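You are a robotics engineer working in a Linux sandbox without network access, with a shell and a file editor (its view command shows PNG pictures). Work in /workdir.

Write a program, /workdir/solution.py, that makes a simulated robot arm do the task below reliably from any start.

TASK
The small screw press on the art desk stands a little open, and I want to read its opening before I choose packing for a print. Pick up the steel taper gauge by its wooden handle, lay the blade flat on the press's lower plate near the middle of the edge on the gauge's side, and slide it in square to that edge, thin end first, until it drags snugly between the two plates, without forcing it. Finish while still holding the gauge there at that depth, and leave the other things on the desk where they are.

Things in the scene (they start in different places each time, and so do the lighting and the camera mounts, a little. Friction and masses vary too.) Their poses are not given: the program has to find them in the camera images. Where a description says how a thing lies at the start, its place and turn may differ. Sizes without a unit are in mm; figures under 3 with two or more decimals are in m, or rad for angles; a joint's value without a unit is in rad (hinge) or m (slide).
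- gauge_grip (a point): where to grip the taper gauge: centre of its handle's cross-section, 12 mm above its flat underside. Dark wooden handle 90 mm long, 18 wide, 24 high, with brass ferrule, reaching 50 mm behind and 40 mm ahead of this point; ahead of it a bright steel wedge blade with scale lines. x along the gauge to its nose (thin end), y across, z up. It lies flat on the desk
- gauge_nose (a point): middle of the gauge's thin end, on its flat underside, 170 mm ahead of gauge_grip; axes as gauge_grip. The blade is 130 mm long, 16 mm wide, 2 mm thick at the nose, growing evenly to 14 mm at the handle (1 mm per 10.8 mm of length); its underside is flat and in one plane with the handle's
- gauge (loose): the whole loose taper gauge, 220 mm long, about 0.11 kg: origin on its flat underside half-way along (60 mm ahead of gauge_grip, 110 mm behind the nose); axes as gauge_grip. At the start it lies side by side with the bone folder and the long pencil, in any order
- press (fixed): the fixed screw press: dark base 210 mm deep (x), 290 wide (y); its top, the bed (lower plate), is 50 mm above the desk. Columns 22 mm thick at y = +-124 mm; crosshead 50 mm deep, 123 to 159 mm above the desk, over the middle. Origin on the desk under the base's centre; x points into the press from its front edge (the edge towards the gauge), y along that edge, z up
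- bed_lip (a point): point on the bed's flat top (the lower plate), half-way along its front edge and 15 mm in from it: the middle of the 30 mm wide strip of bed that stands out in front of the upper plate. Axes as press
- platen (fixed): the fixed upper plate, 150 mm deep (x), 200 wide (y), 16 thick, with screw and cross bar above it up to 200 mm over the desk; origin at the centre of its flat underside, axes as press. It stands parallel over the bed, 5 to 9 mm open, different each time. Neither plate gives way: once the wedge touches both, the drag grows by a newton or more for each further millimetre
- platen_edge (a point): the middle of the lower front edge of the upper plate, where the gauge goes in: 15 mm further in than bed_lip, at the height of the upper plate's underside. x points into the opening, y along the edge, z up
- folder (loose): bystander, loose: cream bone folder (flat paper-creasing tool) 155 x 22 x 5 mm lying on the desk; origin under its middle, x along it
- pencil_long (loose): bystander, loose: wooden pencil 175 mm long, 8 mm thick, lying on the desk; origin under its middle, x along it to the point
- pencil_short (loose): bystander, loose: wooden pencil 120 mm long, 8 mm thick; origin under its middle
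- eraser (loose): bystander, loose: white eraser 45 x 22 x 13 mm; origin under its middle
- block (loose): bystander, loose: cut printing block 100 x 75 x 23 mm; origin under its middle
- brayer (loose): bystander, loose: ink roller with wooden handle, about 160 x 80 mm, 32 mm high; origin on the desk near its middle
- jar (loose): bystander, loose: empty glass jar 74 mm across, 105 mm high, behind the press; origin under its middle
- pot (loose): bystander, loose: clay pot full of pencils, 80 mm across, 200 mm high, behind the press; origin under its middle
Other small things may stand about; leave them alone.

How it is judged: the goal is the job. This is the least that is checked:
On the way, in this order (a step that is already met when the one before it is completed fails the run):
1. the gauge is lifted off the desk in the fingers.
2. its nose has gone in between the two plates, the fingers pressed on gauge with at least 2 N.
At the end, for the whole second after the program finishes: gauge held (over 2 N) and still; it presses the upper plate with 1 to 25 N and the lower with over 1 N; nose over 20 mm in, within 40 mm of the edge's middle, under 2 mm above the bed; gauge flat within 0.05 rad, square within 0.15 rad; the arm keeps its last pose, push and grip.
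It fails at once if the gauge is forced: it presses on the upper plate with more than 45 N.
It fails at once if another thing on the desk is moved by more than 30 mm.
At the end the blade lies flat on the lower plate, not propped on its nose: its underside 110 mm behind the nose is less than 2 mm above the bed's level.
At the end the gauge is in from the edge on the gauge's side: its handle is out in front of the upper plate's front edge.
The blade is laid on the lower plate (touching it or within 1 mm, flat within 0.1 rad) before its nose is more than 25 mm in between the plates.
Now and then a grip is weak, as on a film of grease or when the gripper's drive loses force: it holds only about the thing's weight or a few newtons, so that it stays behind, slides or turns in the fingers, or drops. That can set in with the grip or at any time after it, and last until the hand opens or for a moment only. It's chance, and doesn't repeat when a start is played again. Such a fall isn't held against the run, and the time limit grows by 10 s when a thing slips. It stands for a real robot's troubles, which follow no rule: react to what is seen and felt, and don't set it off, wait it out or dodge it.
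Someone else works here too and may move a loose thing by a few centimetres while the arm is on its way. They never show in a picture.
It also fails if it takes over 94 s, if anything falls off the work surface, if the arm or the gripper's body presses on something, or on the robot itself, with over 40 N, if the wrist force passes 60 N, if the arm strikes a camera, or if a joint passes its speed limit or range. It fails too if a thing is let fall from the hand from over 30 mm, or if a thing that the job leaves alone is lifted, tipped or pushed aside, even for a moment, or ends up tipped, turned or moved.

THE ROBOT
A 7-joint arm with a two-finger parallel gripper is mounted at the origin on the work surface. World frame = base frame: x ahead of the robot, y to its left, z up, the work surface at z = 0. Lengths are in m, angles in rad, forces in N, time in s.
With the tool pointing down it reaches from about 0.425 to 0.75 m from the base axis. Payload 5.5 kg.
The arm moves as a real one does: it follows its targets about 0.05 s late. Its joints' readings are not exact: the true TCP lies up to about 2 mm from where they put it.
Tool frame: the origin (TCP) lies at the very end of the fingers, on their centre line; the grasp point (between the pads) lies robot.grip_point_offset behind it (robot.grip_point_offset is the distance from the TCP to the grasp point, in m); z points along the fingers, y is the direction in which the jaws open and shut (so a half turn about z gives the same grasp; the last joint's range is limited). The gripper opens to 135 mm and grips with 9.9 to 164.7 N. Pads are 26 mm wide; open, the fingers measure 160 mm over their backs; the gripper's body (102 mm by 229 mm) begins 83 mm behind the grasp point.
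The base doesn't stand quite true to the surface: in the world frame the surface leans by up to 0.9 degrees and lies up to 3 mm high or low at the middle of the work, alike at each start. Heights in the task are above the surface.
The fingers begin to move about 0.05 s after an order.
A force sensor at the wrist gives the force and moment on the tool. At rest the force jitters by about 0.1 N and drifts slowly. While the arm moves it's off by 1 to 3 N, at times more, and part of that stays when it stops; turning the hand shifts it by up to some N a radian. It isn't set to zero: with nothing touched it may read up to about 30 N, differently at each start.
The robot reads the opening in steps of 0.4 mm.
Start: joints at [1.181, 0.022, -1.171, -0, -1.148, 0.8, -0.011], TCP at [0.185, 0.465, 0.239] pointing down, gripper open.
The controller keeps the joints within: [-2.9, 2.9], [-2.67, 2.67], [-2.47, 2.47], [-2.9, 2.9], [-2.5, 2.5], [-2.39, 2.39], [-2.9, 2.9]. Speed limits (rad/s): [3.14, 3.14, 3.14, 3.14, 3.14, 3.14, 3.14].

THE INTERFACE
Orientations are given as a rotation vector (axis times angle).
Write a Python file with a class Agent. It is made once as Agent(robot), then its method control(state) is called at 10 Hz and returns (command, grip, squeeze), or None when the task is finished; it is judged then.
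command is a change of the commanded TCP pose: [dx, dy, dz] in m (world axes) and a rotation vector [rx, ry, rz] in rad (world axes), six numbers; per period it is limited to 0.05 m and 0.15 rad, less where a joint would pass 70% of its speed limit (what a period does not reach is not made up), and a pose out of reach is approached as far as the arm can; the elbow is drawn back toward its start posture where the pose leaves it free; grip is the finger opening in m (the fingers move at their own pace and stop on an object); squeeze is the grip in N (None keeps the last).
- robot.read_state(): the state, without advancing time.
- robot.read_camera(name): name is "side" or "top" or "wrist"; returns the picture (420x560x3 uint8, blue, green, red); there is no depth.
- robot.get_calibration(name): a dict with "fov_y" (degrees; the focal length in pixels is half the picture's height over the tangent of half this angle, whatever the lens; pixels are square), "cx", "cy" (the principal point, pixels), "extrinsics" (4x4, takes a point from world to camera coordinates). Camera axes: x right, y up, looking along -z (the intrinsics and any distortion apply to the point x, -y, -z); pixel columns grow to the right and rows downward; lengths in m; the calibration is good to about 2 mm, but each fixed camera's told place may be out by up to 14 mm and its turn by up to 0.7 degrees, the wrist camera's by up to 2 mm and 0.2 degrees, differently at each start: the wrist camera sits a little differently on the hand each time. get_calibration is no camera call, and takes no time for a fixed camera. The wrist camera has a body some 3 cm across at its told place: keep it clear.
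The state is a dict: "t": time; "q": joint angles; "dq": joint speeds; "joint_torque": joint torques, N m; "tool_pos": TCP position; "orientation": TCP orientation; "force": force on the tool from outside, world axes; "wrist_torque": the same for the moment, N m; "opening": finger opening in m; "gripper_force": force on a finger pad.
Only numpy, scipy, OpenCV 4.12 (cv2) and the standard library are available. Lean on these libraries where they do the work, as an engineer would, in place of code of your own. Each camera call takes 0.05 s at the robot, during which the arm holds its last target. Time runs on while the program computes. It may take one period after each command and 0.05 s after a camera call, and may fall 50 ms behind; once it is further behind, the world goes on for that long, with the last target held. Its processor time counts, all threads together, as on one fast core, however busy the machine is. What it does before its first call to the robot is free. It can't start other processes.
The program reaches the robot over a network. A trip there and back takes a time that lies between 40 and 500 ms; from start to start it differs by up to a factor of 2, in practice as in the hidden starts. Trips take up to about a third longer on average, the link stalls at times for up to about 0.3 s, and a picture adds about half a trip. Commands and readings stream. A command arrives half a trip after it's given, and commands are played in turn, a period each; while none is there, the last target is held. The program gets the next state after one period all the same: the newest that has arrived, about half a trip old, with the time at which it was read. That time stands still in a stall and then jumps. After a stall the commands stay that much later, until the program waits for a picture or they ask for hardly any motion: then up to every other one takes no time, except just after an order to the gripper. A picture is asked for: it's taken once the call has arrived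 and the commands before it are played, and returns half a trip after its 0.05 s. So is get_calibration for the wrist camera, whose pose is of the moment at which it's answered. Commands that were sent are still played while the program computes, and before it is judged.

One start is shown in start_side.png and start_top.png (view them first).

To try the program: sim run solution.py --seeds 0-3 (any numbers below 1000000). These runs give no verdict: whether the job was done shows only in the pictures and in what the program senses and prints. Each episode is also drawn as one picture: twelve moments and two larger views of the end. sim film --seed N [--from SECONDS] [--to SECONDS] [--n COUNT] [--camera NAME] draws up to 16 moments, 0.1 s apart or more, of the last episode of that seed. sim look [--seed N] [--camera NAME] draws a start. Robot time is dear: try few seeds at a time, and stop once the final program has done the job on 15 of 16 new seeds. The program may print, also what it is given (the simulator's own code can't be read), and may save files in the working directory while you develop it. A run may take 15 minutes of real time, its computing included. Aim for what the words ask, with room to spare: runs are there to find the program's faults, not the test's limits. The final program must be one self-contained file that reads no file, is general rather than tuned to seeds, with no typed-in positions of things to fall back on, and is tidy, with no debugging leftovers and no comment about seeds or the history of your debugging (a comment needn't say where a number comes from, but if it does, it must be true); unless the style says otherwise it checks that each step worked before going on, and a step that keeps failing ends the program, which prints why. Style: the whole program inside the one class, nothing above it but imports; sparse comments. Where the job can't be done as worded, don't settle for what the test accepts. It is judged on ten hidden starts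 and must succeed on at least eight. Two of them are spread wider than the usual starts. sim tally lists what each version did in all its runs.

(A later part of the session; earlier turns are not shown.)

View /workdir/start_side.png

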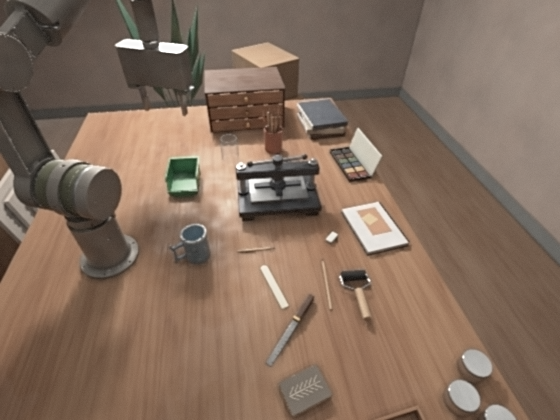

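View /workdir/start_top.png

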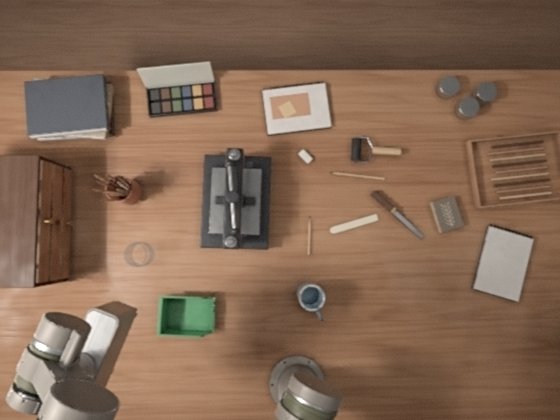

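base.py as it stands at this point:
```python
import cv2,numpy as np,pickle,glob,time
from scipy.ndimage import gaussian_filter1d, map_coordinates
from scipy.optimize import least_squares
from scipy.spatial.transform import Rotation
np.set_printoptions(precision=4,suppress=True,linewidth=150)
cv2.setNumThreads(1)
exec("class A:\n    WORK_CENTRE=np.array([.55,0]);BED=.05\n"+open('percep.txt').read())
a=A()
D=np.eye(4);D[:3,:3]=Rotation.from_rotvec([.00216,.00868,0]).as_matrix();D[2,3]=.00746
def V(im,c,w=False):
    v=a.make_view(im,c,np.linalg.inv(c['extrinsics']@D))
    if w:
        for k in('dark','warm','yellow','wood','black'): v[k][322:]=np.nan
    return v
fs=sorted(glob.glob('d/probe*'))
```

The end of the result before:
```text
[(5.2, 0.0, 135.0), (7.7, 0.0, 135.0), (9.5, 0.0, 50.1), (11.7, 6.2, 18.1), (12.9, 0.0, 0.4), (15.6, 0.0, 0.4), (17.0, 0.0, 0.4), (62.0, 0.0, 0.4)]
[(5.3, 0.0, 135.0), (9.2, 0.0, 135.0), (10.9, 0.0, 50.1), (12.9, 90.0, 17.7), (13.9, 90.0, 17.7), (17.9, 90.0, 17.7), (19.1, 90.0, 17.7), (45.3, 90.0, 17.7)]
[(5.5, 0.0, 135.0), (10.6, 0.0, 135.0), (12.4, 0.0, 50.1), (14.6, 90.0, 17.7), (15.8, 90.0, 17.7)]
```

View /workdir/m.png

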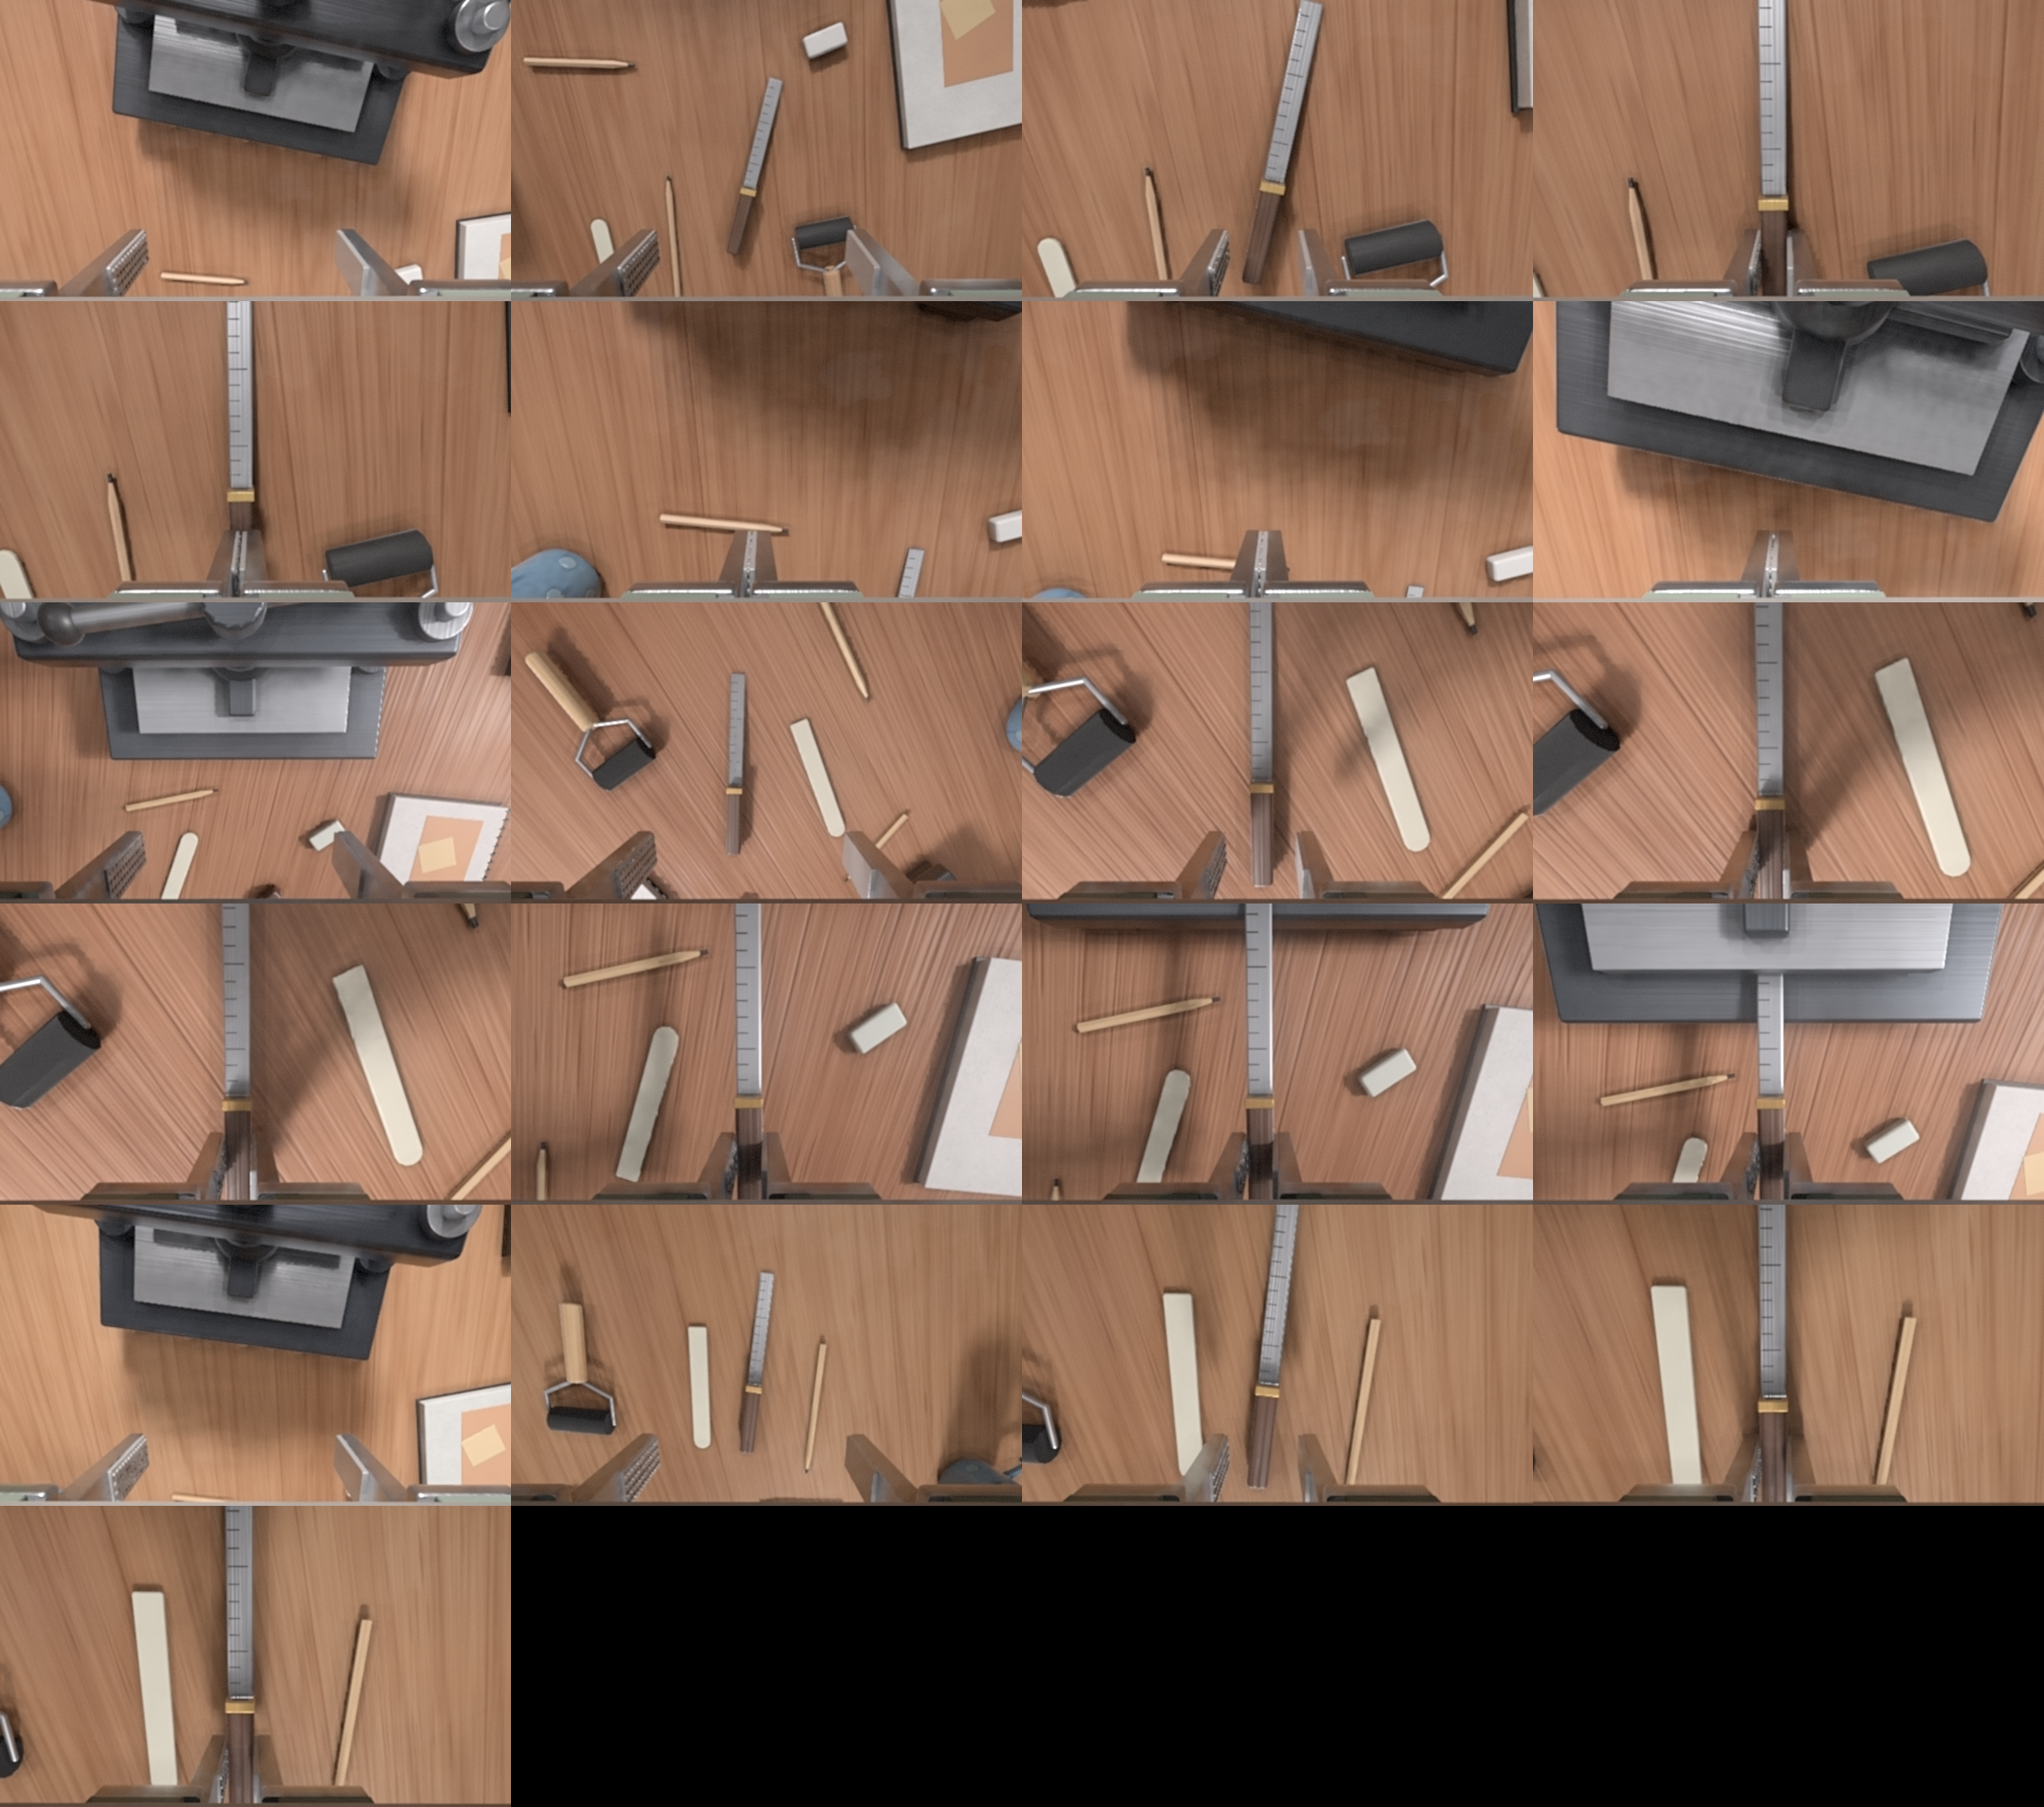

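```bash
cd /workdir; cat > tr.py <<'E'
import pickle,sys,numpy as np
d=pickle.load(open(sys.argv[1],'rb'));k=int(sys.argv[2]);pr=d['press'];c,s=np.cos(pr[2]),np.sin(pr[2]);R=np.array([[c,s,0],[-s,c,0],[0,0,1]])
L=[l for l in d['log'] if l[4]>=d['mark'][0]]
z=np.mean([l[1] for l in L[2:7]],0)
print('t  depth(cmd) z(cmd) y pitch(cmd) | Fx Fy Fz | My about tcp | grip')
for l in L[::k]:
    w=l[1]-z;F=R@w[:3];M=R@w[3:6];p=R@(l[1][6:]-[pr[0],pr[1],0]);q=R@(l[2][:3]-[pr[0],pr[1],0])
    print('%5.1f  %6.2f (%6.2f) %6.2f (%6.2f) %5.1f %5.1f(%5.1f) | %5.2f %5.2f %5.2f | %6.3f %6.3f | %3.0f'%(l[0]['t'],p[0]*1e3+245,q[0]*1e3+245,p[2]*1e3,q[2]*1e3,p[1]*1e3,l[3][1]*1e3,l[2][4]*1e3,*F,M[1]+.265*F[0],M[1],l[0]['gripper_force']))
E
python3 tr.py d/run_22461921.pkl 2
cat > t6.py <<'E'
from base import *
d=pickle.load(open('d/run_22459138.pkl','rb'));im,P,st,pose=d['pics'][0]
v=V(im,dict(fov_y=60,cx=0,cy=0,extrinsics=np.eye(4)),1);v['P']=P
print(a.fit_press(v,[0.5942,0.2817,1.38]),a.q);m,h,f,p=a.dbg;k=3
im=cv2.resize(im,None,fx=k,fy=k,interpolation=cv2.INTER_CUBIC)
for q in m.reshape(-1,2): cv2.circle(im,((q+.5)*k-.5).round().astype(int),2,(0,255,0),-1)
for q in h[f]: cv2.circle(im,((q+.5)*k-.5).round().astype(int),2,(0,0,255),-1)
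cv2.imwrite('m.png',im[100:600,250:1300])
E
python3 t6.py
```

View /workdir/m.png

```text
t  depth(cmd) z(cmd) y pitch(cmd) | Fx Fy Fz | My about tcp | grip
 18.6   -7.51 ( -8.00)  63.00 ( 62.00)  -0.5   1.9(  0.0) | -0.05  0.18 -0.09 | -0.012  0.001 |  90
 19.2   -7.51 ( -8.00)  63.00 ( 62.00)  -0.5   1.9(  0.0) |  0.12 -0.08 -0.01 |  0.028 -0.003 |  90
 19.5   -7.51 ( -8.00)  63.00 ( 62.00)  -0.5   1.9(  0.0) |  0.03  0.06  0.06 |  0.007 -0.001 |  90
 19.7   -7.51 ( -8.00)  63.00 ( 61.80)  -0.5   1.9(  0.0) | -0.06  0.08 -0.09 | -0.020 -0.005 |  90
 19.9   -7.51 ( -8.00)  63.00 ( 61.40)  -0.5   1.9(  0.0) | -0.01  0.06 -0.08 | -0.003 -0.001 |  90
 20.1   -7.51 ( -8.00)  63.00 ( 61.00)  -0.5   1.9(  0.0) | -0.04 -0.03  0.02 | -0.012 -0.002 |  90
 20.3   -7.51 ( -8.00)  63.00 ( 60.60)  -0.5   1.9(  0.0) |  0.08 -0.01  0.08 |  0.012 -0.009 |  90
 20.5   -7.38 ( -8.00)  62.20 ( 60.40)  -0.2   1.7(  0.0) |  1.33  0.17  1.66 | -0.258 -0.611 |  90
 20.7   -7.39 ( -8.00)  61.94 ( 60.40)  -0.2   1.8(  0.0) | -0.17  0.36  2.65 | -0.461 -0.415 |  90
 20.9   -7.40 ( -8.00)  61.75 ( 60.40)  -0.2   1.8(  0.0) | -0.95  0.50  3.18 | -0.576 -0.325 |  90
 21.1   -7.41 ( -8.00)  61.71 ( 60.40)  -0.2   1.8(  0.0) | -0.91  0.53  3.20 | -0.570 -0.327 |  90
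 21.3   -7.41 ( -8.00)  61.71 ( 60.40)  -0.2   1.8(  0.0) | -0.94  0.66  3.40 | -0.579 -0.330 |  90
 21.5   -7.41 ( -7.70)  61.71 ( 60.44)  -0.2   1.8(  0.0) | -0.86  0.64  3.42 | -0.558 -0.330 |  90
 21.7   -7.41 ( -7.10)  61.71 ( 60.51)  -0.2   1.8(  0.0) | -0.87  0.53  3.19 | -0.558 -0.328 |  90
 21.9   -7.40 ( -6.50)  61.71 ( 60.58)  -0.2   1.8(  0.0) | -0.80  0.45  3.29 | -0.547 -0.334 |  90
 22.1   -7.40 ( -5.90)  61.72 ( 60.65)  -0.2   1.8(  0.0) | -0.83  0.52  3.26 | -0.554 -0.335 |  90
 22.3   -7.29 ( -5.30)  61.33 ( 60.74)   0.2   1.6(  0.0) | -1.49  0.06  4.20 | -0.746 -0.350 |  90
 22.5   -7.21 ( -4.70)  61.07 ( 60.87)   0.4   1.4(  0.0) | -1.70  0.02  5.04 | -0.822 -0.371 |  90
 22.7   -7.15 ( -4.10)  60.86 ( 61.03)   0.6   1.3(  0.0) | -1.54  0.01  5.45 | -0.839 -0.432 |  90
 22.8   -7.11 ( -3.50)  60.74 ( 61.20)   0.7   1.2(  0.0) | -1.42 -0.21  5.86 | -0.834 -0.456 |  90
 23.1   -7.00 ( -2.90)  60.40 ( 61.36)   1.0   1.0(  0.0) | -1.04  0.01  4.98 | -0.657 -0.382 |  90
 23.3   -6.95 ( -2.30)  60.24 ( 61.51)   1.2   0.9(  0.0) | -1.23  0.10  5.33 | -0.719 -0.391 |  90
 23.5   -6.80 ( -1.70)  60.11 ( 61.67)   1.3   0.8(  0.0) | -1.04  0.24  5.62 | -0.757 -0.481 |  90
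 23.7   -6.01 ( -1.10)  59.95 ( 61.85)   1.2   0.7(  0.0) | -0.97  0.03  5.75 | -0.779 -0.522 |  90
 23.9   -5.32 ( -0.50)  59.72 ( 61.98)   1.1   0.8(  0.0) | -1.19  0.13  4.46 | -0.695 -0.379 |  90
 24.1   -4.73 (  0.10)  60.23 ( 62.06)   1.0   1.0(  0.0) | -0.72  0.13  3.29 | -0.448 -0.257 |  90
 24.3   -4.06 (  0.70)  60.36 ( 62.13)   1.0   1.0(  0.0) | -0.57  0.08  3.31 | -0.375 -0.223 |  90
 24.5   -3.48 (  1.30)  60.42 ( 62.18)   1.1   0.9(  0.0) | -0.48 -0.01  2.78 | -0.327 -0.201 |  90
 24.7   -2.83 (  1.90)  60.48 ( 62.23)   1.2   0.9(  0.0) | -0.28  0.00  2.78 | -0.260 -0.186 |  90
 24.9   -2.38 (  2.50)  60.51 ( 62.28)   1.3   0.8(  0.0) | -0.67  0.08  2.84 | -0.360 -0.181 |  90
 25.1   -1.54 (  3.10)  60.55 ( 62.32)   1.4   0.7(  0.0) | -0.50 -0.09  2.55 | -0.288 -0.155 |  90
 25.3   -0.91 (  3.70)  60.59 ( 62.37)   1.5   0.7(  0.0) | -0.48 -0.28  2.60 | -0.276 -0.150 |  90
 25.5   -0.36 (  4.30)  60.62 ( 62.40)   1.6   0.6(  0.0) | -0.47 -0.01  2.29 | -0.262 -0.138 |  90
 25.7    0.20 (  4.90)  60.62 ( 62.44)   1.2   0.9(  0.0) | -0.45  0.02  2.43 | -0.272 -0.152 |  90
 25.9    0.69 (  5.50)  60.69 ( 62.47)   1.0   1.0(  0.0) | -0.26  0.05  2.18 | -0.200 -0.132 |  90
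 26.1    1.24 (  6.10)  60.74 ( 62.50)   0.9   1.1(  0.0) | -0.62  0.01  2.19 | -0.281 -0.115 |  90
 26.3    1.79 (  6.70)  60.78 ( 62.51)   0.8   1.2(  0.0) | -0.57  0.06  2.00 | -0.260 -0.109 |  90
 26.5    2.43 (  7.30)  60.81 ( 62.53)   0.8   1.2(  0.0) | -0.59 -0.27  1.87 | -0.262 -0.105 |  90
 26.7    3.10 (  7.90)  60.79 ( 62.55)   1.0   1.1(  0.0) | -0.56  0.05  1.92 | -0.250 -0.102 |  90
 26.8    3.35 (  8.50)  60.80 ( 62.57)   1.0   1.1(  0.0) | -0.82  0.24  2.14 | -0.315 -0.097 |  90
 27.1    4.23 (  9.10)  60.82 ( 62.59)   1.1   1.1(  0.0) | -0.57  0.10  1.89 | -0.257 -0.108 |  90
 27.3    4.88 (  9.70)  60.83 ( 62.60)   1.1   1.1(  0.0) | -0.73  0.08  1.73 | -0.281 -0.088 |  90
 27.5    5.33 ( 10.30)  60.84 ( 62.61)   1.1   1.1(  0.0) | -0.61  0.17  1.74 | -0.247 -0.085 |  90
 27.7    6.05 ( 10.90)  60.86 ( 62.62)   1.1   1.1(  0.0) | -0.56  0.20  1.80 | -0.230 -0.082 |  90
 27.8    6.43 ( 11.50)  60.86 ( 62.64)   1.1   1.1(  0.0) | -0.51  0.17  1.87 | -0.220 -0.084 |  90
 28.1    7.22 ( 12.10)  60.87 ( 62.65)   1.1   1.1(  0.0) | -0.54 -0.02  1.88 | -0.222 -0.080 |  90
 28.3    7.84 ( 12.70)  60.89 ( 62.66)   1.1   1.1(  0.0) | -0.71 -0.18  1.80 | -0.262 -0.074 |  90
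 28.5    8.38 ( 13.30)  60.89 ( 62.67)   1.1   1.1(  0.0) | -0.76 -0.14  1.83 | -0.275 -0.073 |  90
 28.7    9.06 ( 13.90)  60.91 ( 62.68)   1.0   1.1(  0.0) | -0.62  0.20  1.52 | -0.233 -0.069 |  90
 28.9    9.51 ( 14.50)  60.92 ( 62.68)   1.1   1.1(  0.0) | -0.61  0.04  1.57 | -0.232 -0.071 |  90
 29.1   10.20 ( 15.10)  60.93 ( 62.68)   1.0   1.1(  0.0) | -0.40 -0.27  1.44 | -0.172 -0.068 |  90
 29.3   10.79 ( 15.70)  60.93 ( 62.68)   1.0   1.2(  0.0) | -0.99 -0.06  1.46 | -0.252  0.011 |  90
 29.5   11.71 ( 16.30)  60.94 ( 62.69)   1.0   1.2(  0.0) | -0.41  0.06  1.72 | -0.177 -0.069 |  90
 29.7   12.04 ( 16.90)  60.93 ( 62.70)   1.0   1.2(  0.0) | -0.38 -0.14  1.77 | -0.176 -0.074 |  90
 29.9   12.55 ( 17.50)  60.93 ( 62.71)   1.0   1.2(  0.0) | -0.55  0.11  1.63 | -0.217 -0.071 |  90
 30.1   13.23 ( 18.10)  60.95 ( 62.71)   1.0   1.2(  0.0) | -0.47  0.38  1.79 | -0.189 -0.065 |  90
 30.3   13.85 ( 18.70)  60.96 ( 62.72)   1.0   1.2(  0.0) | -0.33  0.31  1.71 | -0.148 -0.061 |  90
 30.5   14.32 ( 19.30)  60.96 ( 62.73)   1.0   1.2(  0.0) | -0.20 -0.13  1.66 | -0.119 -0.066 |  90
 30.7   15.00 ( 19.90)  60.97 ( 62.74)   1.0   1.2(  0.0) | -0.07  0.04  1.69 | -0.080 -0.061 |  90
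 30.9   15.61 ( 20.50)  60.97 ( 62.75)   1.0   1.2(  0.0) | -0.27 -0.00  1.72 | -0.133 -0.061 |  90
 31.1   16.26 ( 21.10)  60.98 ( 62.75)   1.0   1.2(  0.0) | -0.29 -0.01  1.56 | -0.138 -0.061 |  90
 31.3   16.73 ( 21.70)  60.99 ( 62.76)   1.0   1.2(  0.0) | -0.59  0.09  1.81 | -0.217 -0.060 |  90
 31.5   17.48 ( 22.30)  61.00 ( 62.76)   1.0   1.3(  0.0) | -0.46  0.19  1.55 | -0.179 -0.056 |  90
 31.7   18.08 ( 22.90)  61.00 ( 62.78)   1.0   1.3(  0.0) | -0.48  0.56  1.73 | -0.185 -0.059 |  90
 31.9   18.65 ( 23.50)  61.01 ( 62.78)   1.0   1.3(  0.0) | -0.26  0.37  1.56 | -0.123 -0.053 |  90
 32.1   19.73 ( 24.10)  61.41 ( 62.76)   0.9   1.4(  0.0) | -0.12  0.54  0.37 |  0.037  0.070 |  90
 32.3   22.61 ( 24.70)  62.59 ( 62.64)   0.4   1.7(  0.0) |  0.35  0.59 -1.91 |  0.445  0.353 |  90
 32.5   23.73 ( 25.30)  62.97 ( 62.48)   0.2   1.8(  0.0) |  0.63  0.47 -2.52 |  0.611  0.444 |  90
 32.6   24.27 ( 25.90)  63.09 ( 62.30)   0.2   1.8(  0.0) |  0.53  0.49 -3.00 |  0.616  0.476 |  90
 32.9   24.89 ( 26.50)  63.08 ( 62.13)  -0.3   2.2(  0.0) |  0.50  0.41 -2.65 |  0.595  0.462 |  90
 33.1   25.42 ( 27.10)  62.97 ( 61.97)  -0.2   2.2(  0.0) |  0.55  0.69 -2.54 |  0.577  0.431 |  90
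 33.3   26.05 ( 27.70)  62.81 ( 61.82)  -0.2   2.2(  0.0) |  0.36  0.56 -2.15 |  0.492  0.397 |  90
 33.5   26.61 ( 28.30)  62.68 ( 61.69)  -0.3   2.2(  0.0) |  0.34  0.67 -1.79 |  0.447  0.356 |  90
 33.7   27.17 ( 28.90)  62.53 ( 61.57)  -0.2   2.2(  0.0) |  0.25  0.30 -1.50 |  0.381  0.316 |  90
 33.9   27.80 ( 29.50)  62.36 ( 61.45)   0.1   2.1(  0.0) |  0.17  0.58 -1.15 |  0.329  0.284 |  90
 34.1   29.22 ( 30.10)  62.15 ( 61.34)  -0.2   0.6(  0.0) | -0.08  0.32 -1.40 |  0.267  0.288 |  90
 34.3   29.74 ( 30.70)  62.07 ( 61.23)  -0.3   0.7(  0.0) | -0.01  0.36 -0.95 |  0.263  0.265 |  90
 34.5   30.40 ( 31.30)  61.96 ( 61.14)  -0.4   0.7(  0.0) | -0.14  0.31 -0.78 |  0.196  0.232 |  90
 34.7   30.95 ( 31.90)  61.87 ( 61.06)  -0.4   0.8(  0.0) | -0.19  0.44 -0.35 |  0.153  0.203 |  90
 34.9   31.51 ( 32.50)  61.78 ( 60.98)  -0.5   0.8(  0.0) | -0.33  0.32 -0.35 |  0.094  0.181 |  90
 35.1   32.04 ( 33.10)  61.72 ( 60.92)  -0.5   0.9(  0.0) | -0.22  0.42 -0.10 |  0.105  0.164 |  90
 35.3   32.86 ( 33.70)  61.57 ( 60.87)  -0.2   0.7(  0.0) | -0.23  0.21  0.30 |  0.064  0.124 |  90
 35.5   33.44 ( 34.30)  61.50 ( 60.83)  -0.2   0.7(  0.0) | -0.34  0.53  0.55 |  0.018  0.109 |  90
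 35.7   33.99 ( 34.90)  61.45 ( 60.80)  -0.3   0.8(  0.0) | -0.36  0.55  0.79 | -0.005  0.089 |  90
 35.9   34.52 ( 35.50)  61.42 ( 60.77)  -0.4   0.8(  0.0) | -0.11  0.69  0.86 |  0.056  0.086 |  90
 36.1   35.17 ( 36.10)  61.39 ( 60.74)  -0.5   0.9(  0.0) | -0.15  0.75  0.91 |  0.023  0.064 |  90
 36.3   35.74 ( 36.70)  61.33 ( 60.72)  -0.2   0.7(  0.0) |  0.00  0.42  0.84 |  0.046  0.046 |  90
 36.5   36.42 ( 37.30)  61.28 ( 60.70)  -0.2   0.7(  0.0) | -0.34  0.59  0.89 | -0.042  0.047 |  90
 36.7   36.99 ( 37.90)  61.27 ( 60.68)  -0.3   0.8(  0.0) | -0.45  0.46  1.01 | -0.073  0.047 |  90
 36.9   37.56 ( 38.50)  61.26 ( 60.66)  -0.3   0.8(  0.0) | -0.59  0.60  1.19 | -0.116  0.042 |  90
 37.1   38.13 ( 39.10)  61.25 ( 60.64)  -0.4   0.9(  0.0) | -0.44  0.46  1.17 | -0.089  0.027 |  90
 37.3   38.73 ( 39.70)  61.23 ( 60.62)  -0.4   0.9(  0.0) | -0.39 -0.02  0.95 | -0.078  0.025 |  90
 37.5   39.33 ( 40.30)  61.18 ( 60.60)  -0.1   0.7(  0.0) | -0.45  0.08  0.96 | -0.096  0.024 |  90
 37.7   39.98 ( 40.90)  61.16 ( 60.58)  -0.1   0.7(  0.0) | -0.37  0.30  0.94 | -0.076  0.021 |  90
 37.9   40.56 ( 41.50)  61.15 ( 60.57)  -0.1   0.7(  0.0) | -0.25  0.21  1.06 | -0.052  0.014 |  90
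 38.1   41.09 ( 42.10)  61.12 ( 60.55)  -0.4   0.9(  0.0) | -0.08  0.85  1.11 | -0.102 -0.079 |  90
 38.3   41.56 ( 42.70)  61.15 ( 60.54)  -0.6   1.0(  0.0) | -0.54 -0.18  1.23 | -0.149 -0.007 |  90
 38.5   42.39 ( 43.30)  61.09 ( 60.53)  -0.2   0.8(  0.0) | -0.52 -0.17  1.39 | -0.154 -0.018 |  90
 38.7   42.90 ( 43.90)  61.07 ( 60.52)  -0.1   0.8(  0.0) | -0.45 -0.16  1.30 | -0.131 -0.012 |  90
 38.9   43.55 ( 44.50)  61.07 ( 60.53)  -0.1   0.8(  0.0) | -0.37 -0.08  1.42 | -0.115 -0.016 |  90
 38.9   43.58 ( 45.10)  61.07 ( 60.52)  -0.1   0.8(  0.0) | -0.41  0.02  1.37 | -0.123 -0.014 |  90
 39.3   44.06 ( 45.70)  61.10 ( 60.53)  -0.3   1.7(  0.0) |  1.98  0.50  1.69 | -0.109 -0.633 |  90
 39.5   44.88 ( 46.30)  61.06 ( 60.55)  -0.5   1.9(  0.0) | -0.42 -0.07  2.05 | -0.195 -0.083 |  90
 39.7   45.42 ( 46.90)  61.11 ( 60.56)  -0.3   1.9(  0.0) | -0.26  0.09  1.89 | -0.127 -0.059 |  90
 39.9   45.86 ( 47.50)  61.10 ( 60.57)  -0.3   1.9(  0.0) | -0.28  0.25  1.66 | -0.124 -0.049 |  90
 40.1   46.66 ( 48.10)  61.11 ( 60.58)  -0.3   1.8(  0.0) | -0.52  0.38  1.79 | -0.185 -0.048 |  90
 40.3   47.34 ( 48.70)  61.12 ( 60.59)  -0.2   1.8(  0.0) | -0.32  0.45  1.79 | -0.134 -0.049 |  90
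 40.5   47.88 ( 49.30)  61.13 ( 60.60)  -0.1   1.7(  0.0) | -0.20  0.33  1.64 | -0.098 -0.044 |  90
 40.7   48.49 ( 49.90)  61.13 ( 60.61)  -0.1   1.7(  0.0) | -0.21  0.09  1.70 | -0.102 -0.046 |  90
 40.9   49.08 ( 50.50)  61.14 ( 60.62)   0.0   1.7(  0.0) | -0.16  0.02  1.87 | -0.077 -0.035 |  90
 41.1   49.72 ( 51.10)  61.15 ( 60.63)   0.1   1.6(  0.0) | -0.29 -0.16  1.74 | -0.108 -0.031 |  90
 41.3   50.28 ( 51.70)  61.13 ( 60.63)  -0.1   1.8(  0.0) | -0.01  0.62  1.73 | -0.094 -0.092 |  90
 41.5   50.64 ( 52.30)  61.16 ( 60.66)  -0.3   1.9(  0.0) | -0.33  0.61  2.23 | -0.144 -0.058 |  90
 41.7   51.42 ( 52.90)  61.20 ( 60.67)  -0.3   1.9(  0.0) | -0.18  0.40  1.89 | -0.081 -0.034 |  90
 41.8   51.77 ( 53.50)  61.21 ( 60.68)  -0.3   1.9(  0.0) | -0.39  0.43  1.73 | -0.136 -0.032 |  90
 42.1   52.44 ( 54.10)  61.24 ( 60.69)  -0.3   1.9(  0.0) | -0.29  0.08  1.63 | -0.088 -0.011 |  90
 42.3   53.15 ( 54.70)  61.19 ( 60.69)   0.1   1.7(  0.0) | -1.33  0.34  1.47 | -0.162  0.190 |  90
 42.5   53.70 ( 55.30)  61.17 ( 60.66)   0.1   1.7(  0.0) | -2.87  0.19  0.37 | -0.154  0.606 |  90
 42.7   54.13 ( 55.90)  61.10 ( 60.59)  -0.2   2.0(  0.0) | -4.03  1.31 -0.17 | -0.200  0.867 |  90
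 42.9   54.52 ( 56.50)  61.08 ( 60.49)  -0.3   2.1(  0.0) | -6.02  1.41 -1.26 | -0.291  1.304 |  90
 43.1   54.92 ( 56.50)  61.00 ( 60.49)  -0.4   2.2(  0.0) | -7.24  1.45 -1.71 | -0.324  1.595 |  90
 43.3   55.36 ( 56.50)  60.89 ( 60.49)  -0.5   2.3(  0.0) | -8.58  1.28 -2.09 | -0.406  1.866 |  90
 43.5   55.52 ( 56.50)  60.85 ( 60.49)  -0.5   2.3(  0.0) | -8.96  1.18 -2.05 | -0.456  1.918 |  90
 43.7   55.52 ( 56.50)  60.85 ( 60.49)  -0.5   2.3(  0.0) | -8.89  1.09 -2.09 | -0.427  1.929 |  90
 43.9   55.52 ( 56.50)  60.84 ( 60.49)  -0.5   2.3(  0.0) | -8.89  1.14 -2.13 | -0.431  1.926 |  90
 44.1   55.52 ( 56.50)  60.85 ( 60.49)  -0.5   2.3(  0.0) | -8.91  1.21 -2.02 | -0.434  1.927 |  90
 44.3   55.52 ( 56.50)  60.85 ( 60.49)  -0.5   2.3(  0.0) | -8.90  1.23 -2.11 | -0.435  1.924 |  90
 44.5   55.52 ( 56.50)  60.85 ( 60.49)  -0.5   2.3(  0.0) | -8.85  1.13 -2.04 | -0.415  1.930 |  90
 44.7   55.52 ( 56.50)  60.85 ( 60.59)  -0.5   2.3(  0.0) | -8.84  1.08 -1.99 | -0.420  1.923 |  90
 45.5   55.52 ( 56.50)  60.85 ( 60.79)  -0.5   2.3(  0.0) | -8.97  1.11 -2.09 | -0.448  1.929 |  90
 45.7   55.52 ( 56.50)  60.85 ( 60.99)  -0.5   2.3(  0.0) | -8.99  1.11 -1.99 | -0.456  1.927 |  90
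 45.9   55.52 ( 56.50)  60.85 ( 60.99)  -0.5   2.3(  0.0) | -8.84  1.11 -2.07 | -0.426  1.916 |  90
 46.1   55.53 ( 56.50)  60.85 ( 60.99)  -0.5   2.3(  0.0) | -8.89  0.99 -2.18 | -0.434  1.922 |  90
 46.3   55.52 ( 56.50)  60.85 ( 60.99)  -0.5   2.3(  0.0) | -8.90  1.04 -2.14 | -0.433  1.925 |  90
 46.5   55.52 ( 56.50)  60.85 ( 60.99)  -0.5   2.3(  0.0) | -8.87  1.25 -2.07 | -0.428  1.924 |  90
 46.7   55.52 ( 56.50)  60.85 ( 60.79)  -0.5   2.3(  0.0) | -8.83  1.07 -2.15 | -0.414  1.925 |  90
 46.9   55.52 ( 56.50)  60.85 ( 60.59)  -0.5   2.3(  0.0) | -8.86  1.06 -2.20 | -0.430  1.919 |  90
 47.1   55.52 ( 56.50)  60.85 ( 60.49)  -0.5   2.3(  0.0) | -8.78  1.15 -2.15 | -0.397  1.929 |  90
 47.3   55.52 ( 56.50)  60.85 ( 60.49)  -0.5   2.3(  0.0) | -8.95  1.19 -2.04 | -0.444  1.927 |  90
 47.5   55.52 ( 56.50)  60.85 ( 60.49)  -0.5   2.3(  0.0) | -8.92  1.18 -2.07 | -0.441  1.922 |  90
 47.7   55.52 ( 56.50)  60.85 ( 60.49)  -0.5   2.3(  0.0) | -8.85  1.16 -2.15 | -0.413  1.933 |  90
 47.9   55.52 ( 56.50)  60.85 ( 60.49)  -0.5   2.3(  1.0) | -8.89  1.10 -2.00 | -0.427  1.929 |  90
 48.0   55.52 ( 56.50)  60.85 ( 60.49)  -0.5   2.3(  3.0) | -8.77  0.99 -2.16 | -0.397  1.929 |  90
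 48.3   55.53 ( 56.50)  60.85 ( 60.49)  -0.5   2.3(  5.0) | -9.19  1.22 -2.06 | -0.479  1.955 |  90
 48.5   56.33 ( 56.50)  60.58 ( 60.49)  -0.5   2.2(  5.0) | -10.64  0.49 -1.94 | -0.604  2.215 |  90
 48.7   56.96 ( 56.50)  60.50 ( 60.49)  -0.6   3.1(  5.0) | -11.08  1.37 -3.92 | -0.670  2.265 |  90
 48.9   56.95 ( 56.50)  60.53 ( 60.49)  -0.6   4.0(  5.0) | -11.25  1.47 -3.84 | -0.712  2.268 |  90
 49.1   56.95 ( 56.50)  60.53 ( 60.49)  -0.6   4.0(  5.0) | -11.27  1.43 -3.69 | -0.727  2.260 |  90
 49.3   56.95 ( 56.50)  60.53 ( 60.49)  -0.6   4.0(  3.0) | -11.20  1.26 -3.89 | -0.703  2.265 |  90
 49.5   56.95 ( 56.50)  60.53 ( 60.49)  -0.6   4.0(  1.0) | -11.28  1.35 -3.78 | -0.727  2.262 |  90
 49.7   56.95 ( 56.50)  60.53 ( 60.49)  -0.6   4.0(  0.0) | -11.31  1.36 -3.82 | -0.734  2.263 |  90
 49.9   56.95 ( 56.50)  60.53 ( 60.49)  -0.6   4.0(  0.0) | -11.33  1.44 -3.81 | -0.743  2.258 |  90
 50.1   56.95 ( 56.50)  60.53 ( 60.49)  -0.6   4.0(  0.0) | -11.33  1.27 -3.69 | -0.736  2.266 |  90
 50.3   56.95 ( 56.50)  60.53 ( 60.49)  -0.6   4.0(  0.0) | -11.37  1.30 -3.73 | -0.754  2.259 |  90
 50.5   56.95 ( 56.50)  60.53 ( 60.49)  -0.6   4.0(  0.0) | -11.23  1.43 -3.64 | -0.719  2.257 |  90
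None (array([0.375, 1.   , 1.   , 1.   , 1.   , 1.   ]), array([0.5786, 0.2765, 1.3725, 0.0042, 0.0712]))
```

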